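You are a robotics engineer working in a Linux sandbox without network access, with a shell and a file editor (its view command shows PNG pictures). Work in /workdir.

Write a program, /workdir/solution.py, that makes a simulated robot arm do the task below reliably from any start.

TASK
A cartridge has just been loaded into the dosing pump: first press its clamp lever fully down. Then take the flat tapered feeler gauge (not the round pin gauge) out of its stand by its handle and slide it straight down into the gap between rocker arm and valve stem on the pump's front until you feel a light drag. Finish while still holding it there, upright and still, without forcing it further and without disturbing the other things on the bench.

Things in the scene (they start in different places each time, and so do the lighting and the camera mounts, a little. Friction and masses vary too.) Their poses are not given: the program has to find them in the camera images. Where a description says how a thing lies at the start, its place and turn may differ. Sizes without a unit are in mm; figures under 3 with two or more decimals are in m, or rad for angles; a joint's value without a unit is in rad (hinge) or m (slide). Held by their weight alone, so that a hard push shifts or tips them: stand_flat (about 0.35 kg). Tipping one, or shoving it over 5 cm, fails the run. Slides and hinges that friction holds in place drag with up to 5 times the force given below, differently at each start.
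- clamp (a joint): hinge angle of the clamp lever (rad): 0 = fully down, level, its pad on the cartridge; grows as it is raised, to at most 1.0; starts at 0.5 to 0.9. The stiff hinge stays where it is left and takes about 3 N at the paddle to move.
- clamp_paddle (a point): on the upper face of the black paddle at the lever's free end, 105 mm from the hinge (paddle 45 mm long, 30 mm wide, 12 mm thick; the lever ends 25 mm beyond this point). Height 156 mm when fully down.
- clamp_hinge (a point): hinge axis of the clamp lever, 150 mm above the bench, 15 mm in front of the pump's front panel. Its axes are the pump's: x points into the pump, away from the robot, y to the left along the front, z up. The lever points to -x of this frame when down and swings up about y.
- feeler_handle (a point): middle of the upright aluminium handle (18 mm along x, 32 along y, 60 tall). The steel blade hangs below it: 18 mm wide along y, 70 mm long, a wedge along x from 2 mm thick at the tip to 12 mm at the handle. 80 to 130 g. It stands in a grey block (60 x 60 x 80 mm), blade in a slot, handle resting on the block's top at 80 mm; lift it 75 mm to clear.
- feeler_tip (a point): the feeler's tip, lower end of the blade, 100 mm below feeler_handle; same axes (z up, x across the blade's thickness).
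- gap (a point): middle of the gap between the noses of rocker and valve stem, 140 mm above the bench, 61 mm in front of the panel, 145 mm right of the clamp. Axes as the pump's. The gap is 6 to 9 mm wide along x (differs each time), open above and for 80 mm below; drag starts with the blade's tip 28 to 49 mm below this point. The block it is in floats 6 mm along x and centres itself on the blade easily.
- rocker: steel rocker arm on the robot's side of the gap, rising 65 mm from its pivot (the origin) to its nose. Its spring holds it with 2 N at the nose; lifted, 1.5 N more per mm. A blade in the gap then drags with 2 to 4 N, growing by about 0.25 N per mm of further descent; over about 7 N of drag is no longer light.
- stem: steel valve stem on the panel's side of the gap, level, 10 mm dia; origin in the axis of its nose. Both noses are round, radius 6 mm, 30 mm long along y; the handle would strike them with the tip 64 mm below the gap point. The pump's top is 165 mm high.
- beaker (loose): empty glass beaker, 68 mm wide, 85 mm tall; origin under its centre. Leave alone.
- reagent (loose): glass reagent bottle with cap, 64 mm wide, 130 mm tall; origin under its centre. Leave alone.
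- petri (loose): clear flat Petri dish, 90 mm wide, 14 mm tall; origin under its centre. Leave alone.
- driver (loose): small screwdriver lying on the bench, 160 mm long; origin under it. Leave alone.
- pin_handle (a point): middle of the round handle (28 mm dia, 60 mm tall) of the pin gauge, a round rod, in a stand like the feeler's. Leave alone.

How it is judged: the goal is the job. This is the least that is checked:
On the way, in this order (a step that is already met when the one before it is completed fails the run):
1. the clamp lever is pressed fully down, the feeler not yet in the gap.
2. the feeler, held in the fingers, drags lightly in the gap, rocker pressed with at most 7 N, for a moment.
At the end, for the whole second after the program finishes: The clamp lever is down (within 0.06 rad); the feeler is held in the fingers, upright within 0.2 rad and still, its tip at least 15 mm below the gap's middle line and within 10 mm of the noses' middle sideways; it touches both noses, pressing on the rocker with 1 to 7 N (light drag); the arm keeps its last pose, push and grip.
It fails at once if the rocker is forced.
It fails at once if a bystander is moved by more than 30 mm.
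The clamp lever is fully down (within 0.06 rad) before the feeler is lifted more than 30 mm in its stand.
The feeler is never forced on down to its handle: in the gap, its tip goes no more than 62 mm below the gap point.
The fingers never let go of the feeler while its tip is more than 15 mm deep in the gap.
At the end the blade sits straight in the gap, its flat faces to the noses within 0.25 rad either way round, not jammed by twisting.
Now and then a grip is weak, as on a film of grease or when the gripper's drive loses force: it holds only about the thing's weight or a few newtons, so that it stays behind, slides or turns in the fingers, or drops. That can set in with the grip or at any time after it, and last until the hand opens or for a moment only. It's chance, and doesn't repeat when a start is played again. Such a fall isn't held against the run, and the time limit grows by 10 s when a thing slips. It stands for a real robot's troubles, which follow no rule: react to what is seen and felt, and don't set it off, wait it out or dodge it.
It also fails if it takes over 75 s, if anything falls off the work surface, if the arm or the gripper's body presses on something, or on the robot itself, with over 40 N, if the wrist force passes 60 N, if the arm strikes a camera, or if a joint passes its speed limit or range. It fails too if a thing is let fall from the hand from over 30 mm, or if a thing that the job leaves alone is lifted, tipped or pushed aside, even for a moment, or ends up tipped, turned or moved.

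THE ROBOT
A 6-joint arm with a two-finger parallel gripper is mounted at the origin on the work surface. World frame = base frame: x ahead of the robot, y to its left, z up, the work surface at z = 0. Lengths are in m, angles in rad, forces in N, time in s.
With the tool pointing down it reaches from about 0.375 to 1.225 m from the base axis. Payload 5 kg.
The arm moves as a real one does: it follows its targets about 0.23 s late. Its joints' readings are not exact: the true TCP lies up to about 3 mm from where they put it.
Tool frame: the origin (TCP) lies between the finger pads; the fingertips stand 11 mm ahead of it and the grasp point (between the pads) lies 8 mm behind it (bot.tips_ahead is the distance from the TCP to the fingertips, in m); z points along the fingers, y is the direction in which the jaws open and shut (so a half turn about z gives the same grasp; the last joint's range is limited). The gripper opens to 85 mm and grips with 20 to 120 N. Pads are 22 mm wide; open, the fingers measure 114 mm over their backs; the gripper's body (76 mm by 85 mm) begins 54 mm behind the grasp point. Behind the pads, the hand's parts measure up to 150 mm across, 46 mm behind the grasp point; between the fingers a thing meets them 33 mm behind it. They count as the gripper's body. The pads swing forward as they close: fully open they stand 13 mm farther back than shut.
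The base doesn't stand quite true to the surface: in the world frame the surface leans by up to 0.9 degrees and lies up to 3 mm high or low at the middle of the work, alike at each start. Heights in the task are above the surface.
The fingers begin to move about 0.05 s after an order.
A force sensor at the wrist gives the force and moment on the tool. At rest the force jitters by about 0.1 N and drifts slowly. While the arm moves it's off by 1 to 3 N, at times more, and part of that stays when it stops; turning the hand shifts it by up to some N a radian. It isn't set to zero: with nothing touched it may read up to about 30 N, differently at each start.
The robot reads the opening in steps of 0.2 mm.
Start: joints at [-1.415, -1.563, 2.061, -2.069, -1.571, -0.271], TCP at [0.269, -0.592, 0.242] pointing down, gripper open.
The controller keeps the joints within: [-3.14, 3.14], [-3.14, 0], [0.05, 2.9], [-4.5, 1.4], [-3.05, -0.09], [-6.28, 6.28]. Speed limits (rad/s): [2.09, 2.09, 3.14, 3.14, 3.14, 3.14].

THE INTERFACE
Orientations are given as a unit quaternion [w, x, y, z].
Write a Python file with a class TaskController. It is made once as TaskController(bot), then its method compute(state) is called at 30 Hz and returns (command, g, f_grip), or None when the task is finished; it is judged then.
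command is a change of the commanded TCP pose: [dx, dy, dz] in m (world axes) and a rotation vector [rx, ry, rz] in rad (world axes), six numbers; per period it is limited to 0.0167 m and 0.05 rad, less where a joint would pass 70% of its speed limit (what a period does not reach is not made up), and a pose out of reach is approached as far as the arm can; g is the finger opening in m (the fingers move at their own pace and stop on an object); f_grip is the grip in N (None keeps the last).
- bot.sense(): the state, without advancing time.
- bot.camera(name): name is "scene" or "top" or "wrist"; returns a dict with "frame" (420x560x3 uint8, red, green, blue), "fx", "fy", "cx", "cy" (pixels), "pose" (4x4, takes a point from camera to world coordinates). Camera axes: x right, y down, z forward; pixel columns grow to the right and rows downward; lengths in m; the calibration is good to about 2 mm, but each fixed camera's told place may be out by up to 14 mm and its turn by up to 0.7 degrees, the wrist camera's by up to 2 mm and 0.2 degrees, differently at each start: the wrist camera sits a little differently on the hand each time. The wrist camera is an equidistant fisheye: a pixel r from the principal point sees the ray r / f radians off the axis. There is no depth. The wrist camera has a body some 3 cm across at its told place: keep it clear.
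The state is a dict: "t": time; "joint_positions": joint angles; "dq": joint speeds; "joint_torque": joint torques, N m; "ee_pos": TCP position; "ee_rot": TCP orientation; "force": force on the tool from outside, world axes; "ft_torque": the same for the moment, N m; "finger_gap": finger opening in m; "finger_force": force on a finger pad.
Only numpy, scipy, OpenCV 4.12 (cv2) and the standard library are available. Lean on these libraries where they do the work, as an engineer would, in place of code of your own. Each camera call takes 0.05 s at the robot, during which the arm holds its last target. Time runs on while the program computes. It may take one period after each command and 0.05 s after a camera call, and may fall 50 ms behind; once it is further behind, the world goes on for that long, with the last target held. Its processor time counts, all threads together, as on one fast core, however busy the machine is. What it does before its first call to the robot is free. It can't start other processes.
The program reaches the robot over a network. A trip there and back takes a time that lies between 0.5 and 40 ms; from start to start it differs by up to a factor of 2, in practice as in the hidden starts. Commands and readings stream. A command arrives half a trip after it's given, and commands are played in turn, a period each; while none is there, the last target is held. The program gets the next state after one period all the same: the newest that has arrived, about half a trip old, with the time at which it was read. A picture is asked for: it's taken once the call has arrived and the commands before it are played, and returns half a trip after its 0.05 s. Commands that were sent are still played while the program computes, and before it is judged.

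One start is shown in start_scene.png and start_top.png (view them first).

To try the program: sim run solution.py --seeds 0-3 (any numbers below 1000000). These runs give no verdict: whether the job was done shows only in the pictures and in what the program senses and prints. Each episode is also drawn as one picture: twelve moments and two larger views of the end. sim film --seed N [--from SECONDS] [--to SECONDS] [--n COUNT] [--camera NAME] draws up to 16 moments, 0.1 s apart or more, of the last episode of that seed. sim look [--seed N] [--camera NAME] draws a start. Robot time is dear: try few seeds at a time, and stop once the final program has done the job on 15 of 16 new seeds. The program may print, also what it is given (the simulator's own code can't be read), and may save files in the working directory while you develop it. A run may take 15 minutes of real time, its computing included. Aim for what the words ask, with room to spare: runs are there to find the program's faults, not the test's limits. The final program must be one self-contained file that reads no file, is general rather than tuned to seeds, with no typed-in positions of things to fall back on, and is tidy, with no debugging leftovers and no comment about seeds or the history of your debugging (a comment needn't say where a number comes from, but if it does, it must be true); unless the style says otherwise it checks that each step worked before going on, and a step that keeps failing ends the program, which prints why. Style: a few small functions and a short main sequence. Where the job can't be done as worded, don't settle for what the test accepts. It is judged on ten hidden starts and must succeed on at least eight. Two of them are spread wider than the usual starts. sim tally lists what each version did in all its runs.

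View /workdir/start_scene.png

View /workdir/start_top.png

```bash
cd /workdir; ls -la; sim --help; sim run --help; sim look --help; sim film --help; nproc; python3 -c "import numpy, scipy, cv2; print(numpy.__version__, scipy.__version__, cv2.__version__)"
```

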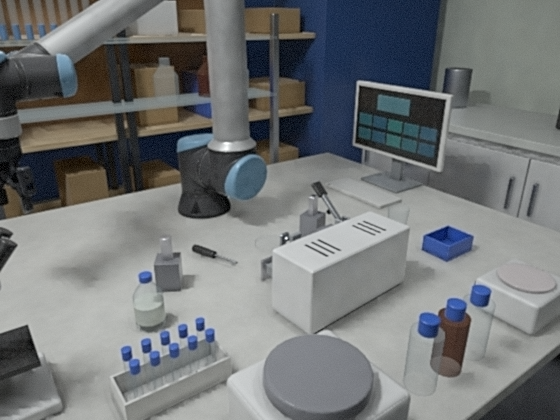

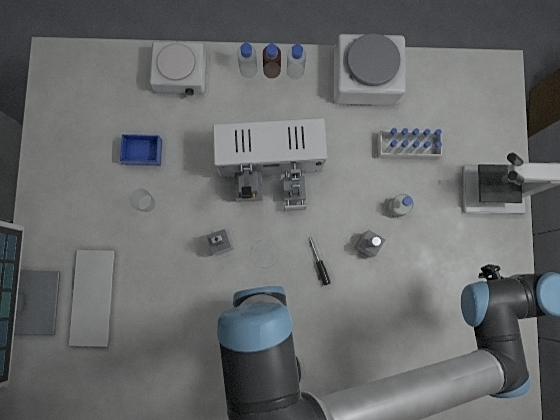

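```text
total 652
drwxr-xr-x  3 agent agent   4096 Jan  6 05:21 .
drwxr-xr-x 23 root  root    4096 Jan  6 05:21 ..
drwxr-xr-x  2 agent agent   4096 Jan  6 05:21 pics
-rw-r--r--  1 agent agent 345749 Jan  1  1970 start_scene.png
-rw-r--r--  1 agent agent 305887 Jan  1  1970 start_top.png
usage: sim [-h] {run,look,film,tally} ...

positional arguments:
  {run,look,film,tally}

options:
  -h, --help            show this help message and exit
usage: sim run [-h] [--seeds SEEDS] [--film] program

positional arguments:
  program

options:
  -h, --help     show this help message and exit
  --seeds SEEDS
  --film
usage: sim look [-h] [--seed SEED] [--camera CAMERA]

options:
  -h, --help       show this help message and exit
  --seed SEED
  --camera CAMERA
usage: sim film [-h] [--seed SEED] [--from START] [--to STOP] [--n N]
                [--camera CAMERA]

options:
  -h, --help       show this help message and exit
  --seed SEED
  --from START
  --to STOP
  --n N
  --camera CAMERA
4
2.3.5 1.16.1 4.12.0
```

```bash
cd /workdir; for s in 1 2 3 4 5 6 7 8; do sim look --seed $s --camera top; done; sim look --seed 1 --camera wrist; ls pics; sim tally
```

```text
picture: /workdir/pics/look_1.png
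picture: /workdir/pics/look_2.png
picture: /workdir/pics/look_3.png
picture: /workdir/pics/look_4.png
picture: /workdir/pics/look_5.png
picture: /workdir/pics/look_6.png
picture: /workdir/pics/look_7.png
picture: /workdir/pics/look_8.png
picture: /workdir/pics/look_9.png
look_1.png
look_2.png
look_3.png
look_4.png
look_5.png
look_6.png
look_7.png
look_8.png
look_9.png
no runs yet
```

```bash
cd /workdir; python3 -c "
import cv2,numpy as np
I=[cv2.imread(f'pics/look_{i}.png') for i in range(1,10)]
print([i.shape for i in I])
cv2.imwrite('m.png',np.vstack([np.hstack(I[i:i+3]) for i in (0,3,6)]))"
```

View /workdir/m.png

```text
[(420, 560, 3), (420, 560, 3), (420, 560, 3), (420, 560, 3), (420, 560, 3), (420, 560, 3), (420, 560, 3), (420, 560, 3), (420, 560, 3)]
```

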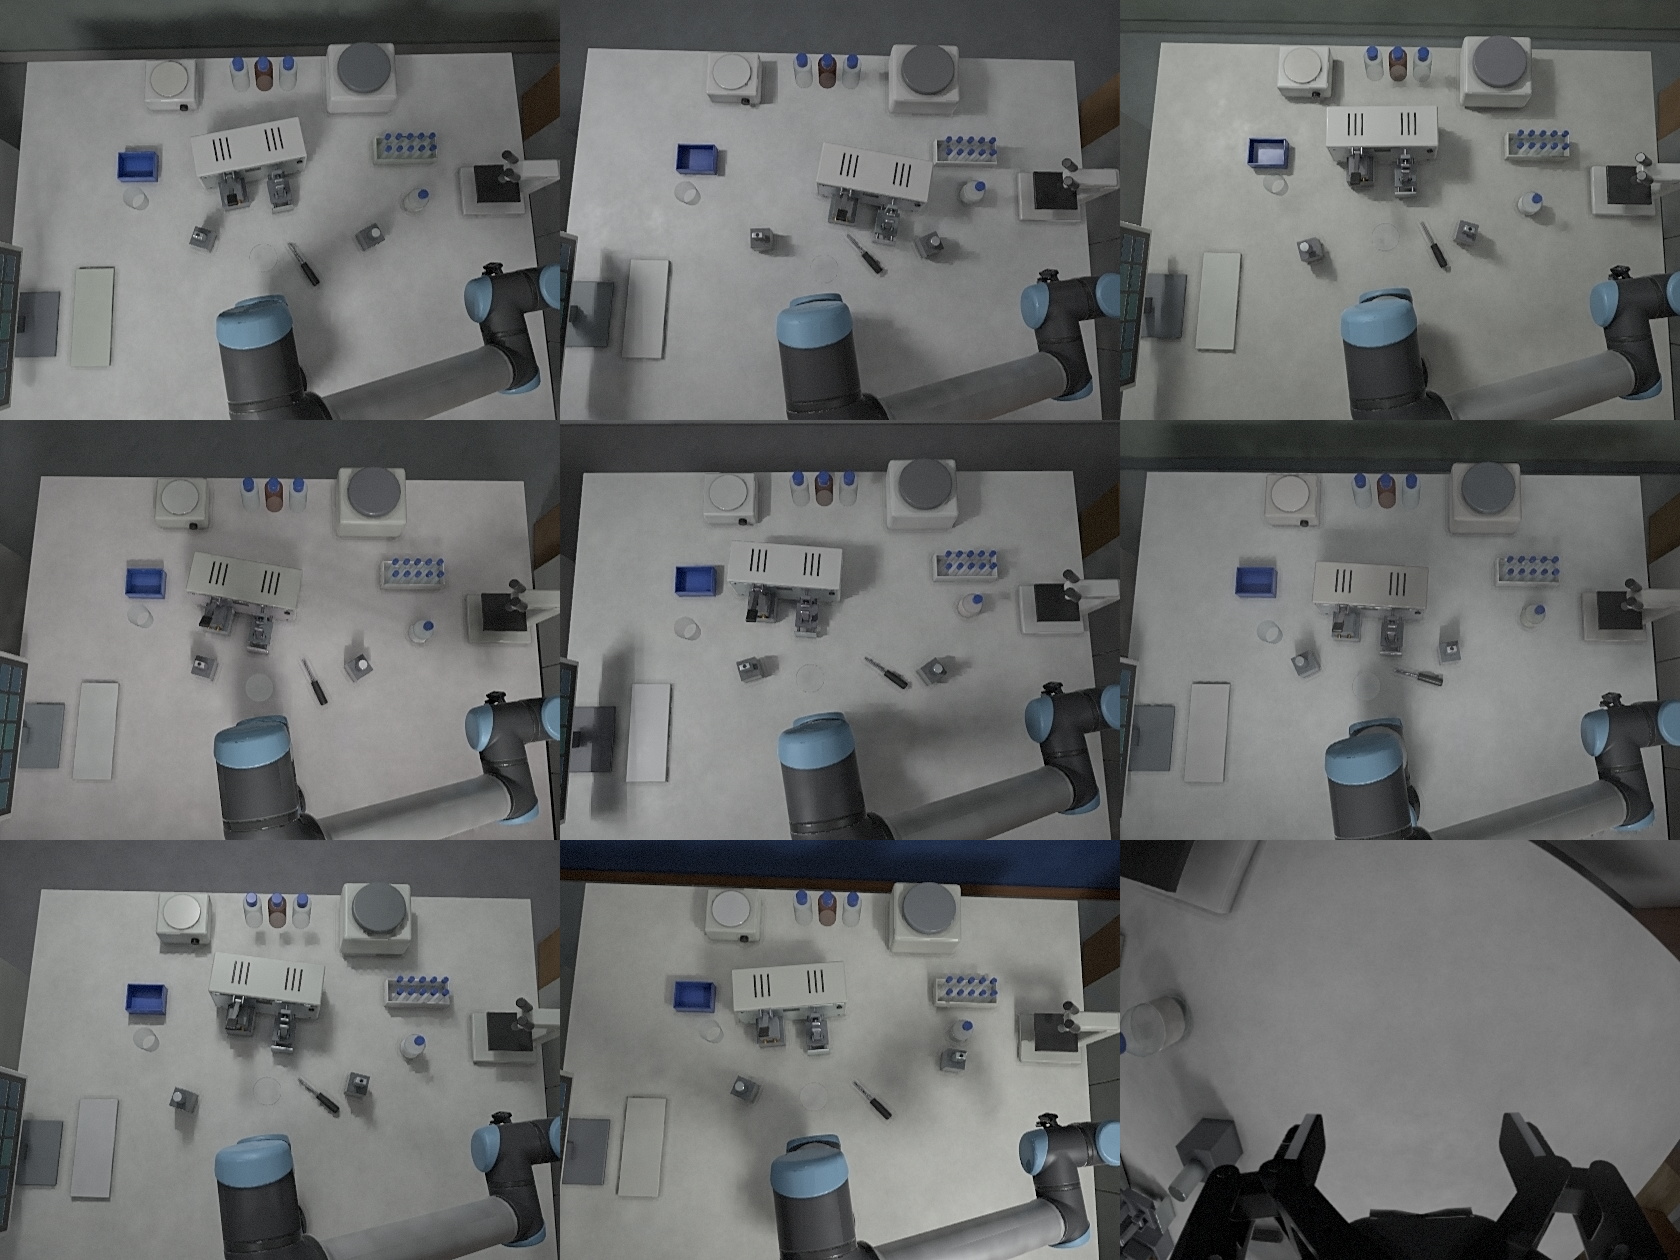

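```bash
cd /workdir; mkdir -p data; cat > ex0.py <<'E'
import numpy as np, pickle
class TaskController:
    def __init__(s,bot):
        s.bot=bot
    def compute(s,st):
        np.set_printoptions(precision=4,suppress=True)
        print(st, s.bot.tips_ahead, [a for a in dir(s.bot) if a[0]!='_'])
        d={}
        for n in ('top','scene','wrist'):
            c=s.bot.camera(n); d[n]=c
            print(n,{k:v for k,v in c.items() if k!='frame'})
        d['st']=st
        pickle.dump(d,open('data/ex0.pkl','wb'))
        return None
E
sim run ex0.py --seeds 1; ls data pics
```

```text
seed 1: ran (1.51 s)
  peaks (forces smoothed over 0.04 s; joint_speed as a share of its limit): {'wrist_N': 0.03, 'joint_speed': 0.0}
  printed:
    {'t': 0.0, 'joint_positions': array([-1.415 , -1.5633,  2.0612, -2.0688, -1.5708, -0.271 ]), 'dq': array([-0.0007,  0.0005, -0.0032,  0.0003,  0.002 ,  0.0025]), 'joint_torque': array([  0.6754, -42.5806, -41.3333,  -4.1065,   0.0323,   0.0044]), 'ee_pos': array([ 0.2691, -0.5917,  0.2423]), 'ee_rot': array([ 0.    ,  0.8408, -0.5413,  0.    ]), 'force': array([ 1.359 , -9.1469, -4.0865]), 'ft_torque': array([0.0354, 0.0126, 0.0059]), 'finger_force': 0.0, 'finger_gap': 0.08537600000000001} 0.011 ['Unreachable', 'camera', 'sense', 'tips_ahead']
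    top {'fx': 484.70113858963606, 'fy': 484.70113858963606, 'cx': 279.4306493085347, 'cy': 217.8280657925335, 'pose': array([[-0.02  , -0.9846,  0.1738,  0.2342],
           [-0.9998,  0.0198, -0.0026,  0.0012],
           [-0.0009, -0.1738, -0.9848,  1.558 ],
           [ 0.    ,  0.    ,  0.    ,  1.    ]])}
    scene {'fx': 457.61041029890197, 'fy': 457.61041029890197, 'cx': 281.2624961394818, 'cy': 205.28695771059185, 'pose': array([[ 0.5918,  0.303 , -0.747 ,  1.396 ],
           [ 0.8061, -0.2244,  0.5476, -0.6775],
           [-0.0017, -0.9262, -0.377 ,  0.6002],
           [ 0.    ,  0.    ,  0.    ,  1.    ]])}
    wrist {'fx': 325.19226210127806, 'fy': 325.19226210127806, 'cx': 279.64194571387173, 'cy': 209.3397568784394, 'pose': array([[-0.9105, -0.3907, -0.1354,  0.3124],
           [-0.4135,  0.8604,  0.298 , -0.6645],
           [ 0.    ,  0.3273, -0.9449,  0.3743],
           [ 0.    ,  0.    ,  0.    ,  1.    ]])}
1 run
data:
ex0.pkl

pics:
look_1.png
look_2.png
look_3.png
look_4.png
look_5.png
look_6.png
look_7.png
look_8.png
look_9.png
```

```bash
cd /workdir; cat > u.py <<'E'
import numpy as np, pickle, cv2
np.set_printoptions(precision=4,suppress=True,linewidth=150)
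def rays(c,uv,fish):
    uv=np.atleast_2d(uv).astype(float)
    p=(uv-[c['cx'],c['cy']])/[c['fx'],c['fy']]
    if fish:
        r=np.linalg.norm(p,axis=1,keepdims=True)
        d=np.hstack([p*np.sinc(r/np.pi),np.cos(r)])
    else: d=np.hstack([p,np.ones((len(p),1))]); d/=np.linalg.norm(d,axis=1,keepdims=True)
    return d@c['pose'][:3,:3].T
def onz(c,uv,z,fish=True):
    d=rays(c,uv,fish);o=c['pose'][:3,3]
    return o+d*((z-o[2])/d[:,2:])
def proj(c,P,fish=True):
    q=(np.atleast_2d(P)-c['pose'][:3,3])@c['pose'][:3,:3]
    if fish:
        r=np.linalg.norm(q[:,:2],axis=1,keepdims=True)+1e-12
        p=q[:,:2]/r*np.arctan2(r,q[:,2:])
    else: p=q[:,:2]/q[:,2:]
    return p*[c['fx'],c['fy']]+[c['cx'],c['cy']]
def bgr(c): return c['frame'][...,::-1].copy()
E
python3 -c "
from u import *
d=pickle.load(open('data/ex0.pkl','rb'));c=d['top']
print(onz(c,[[222,149],[274,139]],.165,False),onz(c,[[199,235],[375,231]],.14,False),onz(c,[[280,188]],.14,False))
cv2.imwrite('m.png',cv2.resize(bgr(c)[100:300,150:450],None,fx=5,fy=5,interpolation=cv2.INTER_CUBIC))"
```

View /workdir/m.png

```text
[[0.6928 0.1652 0.165 ]
 [0.7209 0.009  0.165 ]] [[ 0.4378  0.2359  0.14  ]
 [ 0.4393 -0.2843  0.14  ]] [[ 0.5754 -0.0061  0.14  ]]
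```

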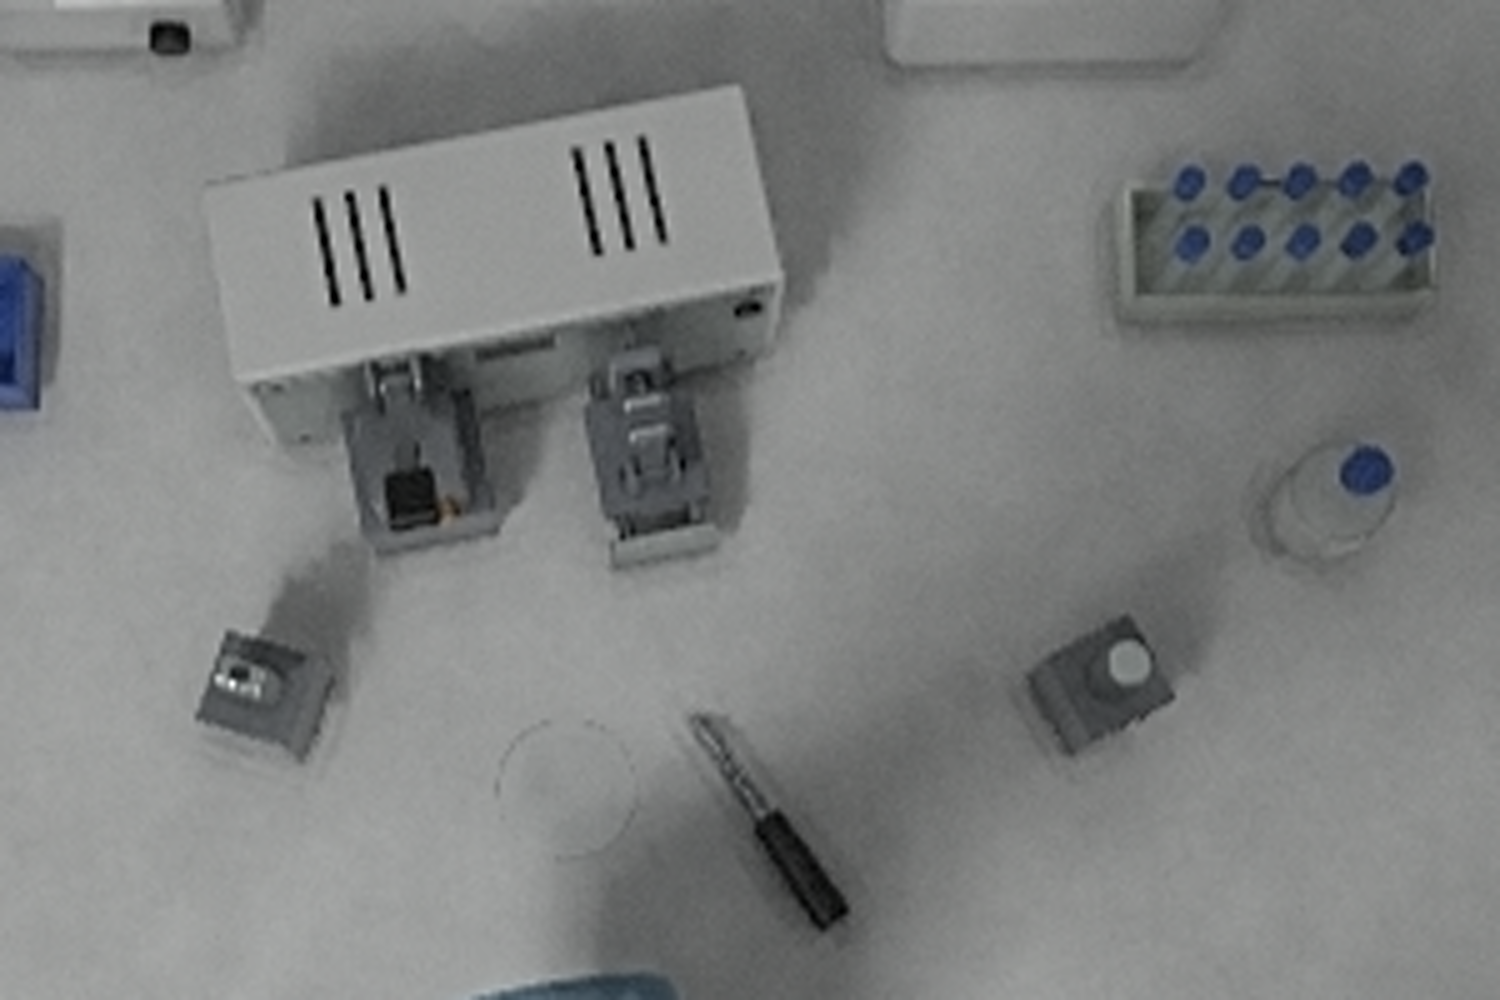

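```bash
cd /workdir; cat > ex1.py <<'E'
import numpy as np, pickle
from scipy.spatial.transform import Rotation as Rot
def down(yaw): return Rot.from_euler('z',yaw)*Rot.from_euler('x',np.pi)
class TaskController:
    def __init__(s,bot):
        s.bot=bot; s.gen=s.main(); s.g=.085; s.log=[]; s.pics=[]
    def compute(s,st):
        s.st=st; s.log.append((st,getattr(s,'p',None)))
        return next(s.gen,None)
    def step(s,p,R):
        c=np.r_[p-s.p,(R*s.R.inv()).as_rotvec()]; s.p,s.R=p,R
        return c,s.g,40
    def move(s,p,R,v=.3):
        p=np.array(p);p0,R0=s.p,s.R; rv=(R*R0.inv()).as_rotvec()
        n=int(30*max(1.5*np.linalg.norm(p-p0)/v,1.5*np.linalg.norm(rv)/1.2,.4))
        for i in range(1,n+1):
            u=i/n;u=u*u*(3-2*u)
            yield s.step(p0+u*(p-p0),Rot.from_rotvec(u*rv)*R0)
        for i in range(18): yield s.step(s.p,s.R)
        print(round(s.st['t'],2),s.p,(s.st['ee_pos']-s.p)*1e3,s.st['force'])
    def pic(s):
        c=s.bot.camera('wrist');c['st']=s.bot.sense();s.pics.append(c)
    def main(s):
        np.set_printoptions(precision=3,suppress=True)
        s.p=s.st['ee_pos'];s.R=Rot.from_quat(s.st['ee_rot'],scalar_first=True)
        yield from s.move(s.p+[0,0,.08],s.R)
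        a=.178
        for p,y in [([.44,-.31,.25],-np.pi/2),([.58,-.05,.3],a-np.pi/2),([.58,-.01,.22],a-np.pi/2),([.68,.05,.3],a-np.pi/2),([.55,.13,.3],a-np.pi/2),([.44,.21,.25],-np.pi/2),([.44,.236,.19],-np.pi/2-.3),([.44,.236,.25],-np.pi/2-.3),([.58,.06,.32],a),([.55,-.01,.22],a)]:
            yield from s.move(p,down(y)); s.pic()
        pickle.dump((s.pics,s.log),open('data/ex1.pkl','wb'))
E
sim run ex1.py --seeds 1; python3 -c "
from u import *
P,L=pickle.load(open('data/ex1.pkl','rb'))
I=[bgr(c) for c in P];I+=[I[0]*0]*2
cv2.imwrite('m.png',np.vstack([np.hstack(I[i:i+3]) for i in (0,3,6,9)]))"
```

View /workdir/m.png

```text
seed 1: ran (18.63 s)
  peaks (forces smoothed over 0.04 s; joint_speed as a share of its limit): {'wrist_N': 1.49, 'joint_speed': 0.44}
  printed:
    0.99 [ 0.269 -0.592  0.322] [ 0.017 -0.062 -0.491] [ 1.247 -8.71  -4.288]
    3.26 [ 0.44 -0.31  0.25] [-0.115 -0.176  0.035] [ 1.458 -8.898 -3.983]
    5.39 [ 0.58 -0.05  0.3 ] [-0.102 -0.246 -0.023] [ 1.212 -8.745 -4.019]
    6.5 [ 0.58 -0.01  0.22] [-0.008 -0.226  0.428] [ 1.282 -9.144 -4.209]
    7.87 [0.68 0.05 0.3 ] [-0.287 -0.205 -0.237] [ 1.444 -9.067 -3.817]
    9.28 [0.55 0.13 0.3 ] [ 0.372 -0.219  0.032] [ 1.354 -8.987 -4.068]
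    10.64 [0.44 0.21 0.25] [ 0.329 -0.218  0.162] [ 1.539 -9.188 -4.197]
    11.71 [0.44  0.236 0.19 ] [-0.004 -0.173  0.361] [ 1.119 -9.429 -4.303]
    12.78 [0.44  0.236 0.25 ] [ 0.048  0.027 -0.354] [ 0.628 -8.782 -3.66 ]
    15.98 [0.58 0.06 0.32] [-0.042  0.046 -0.011] [ 1.231 -8.028 -4.289]
    17.25 [ 0.55 -0.01  0.22] [0.121 0.245 0.38 ] [ 1.723 -7.867 -4.168]
seed 1 drawn, picture: /workdir/pics/film_2_1.png
1 run
```

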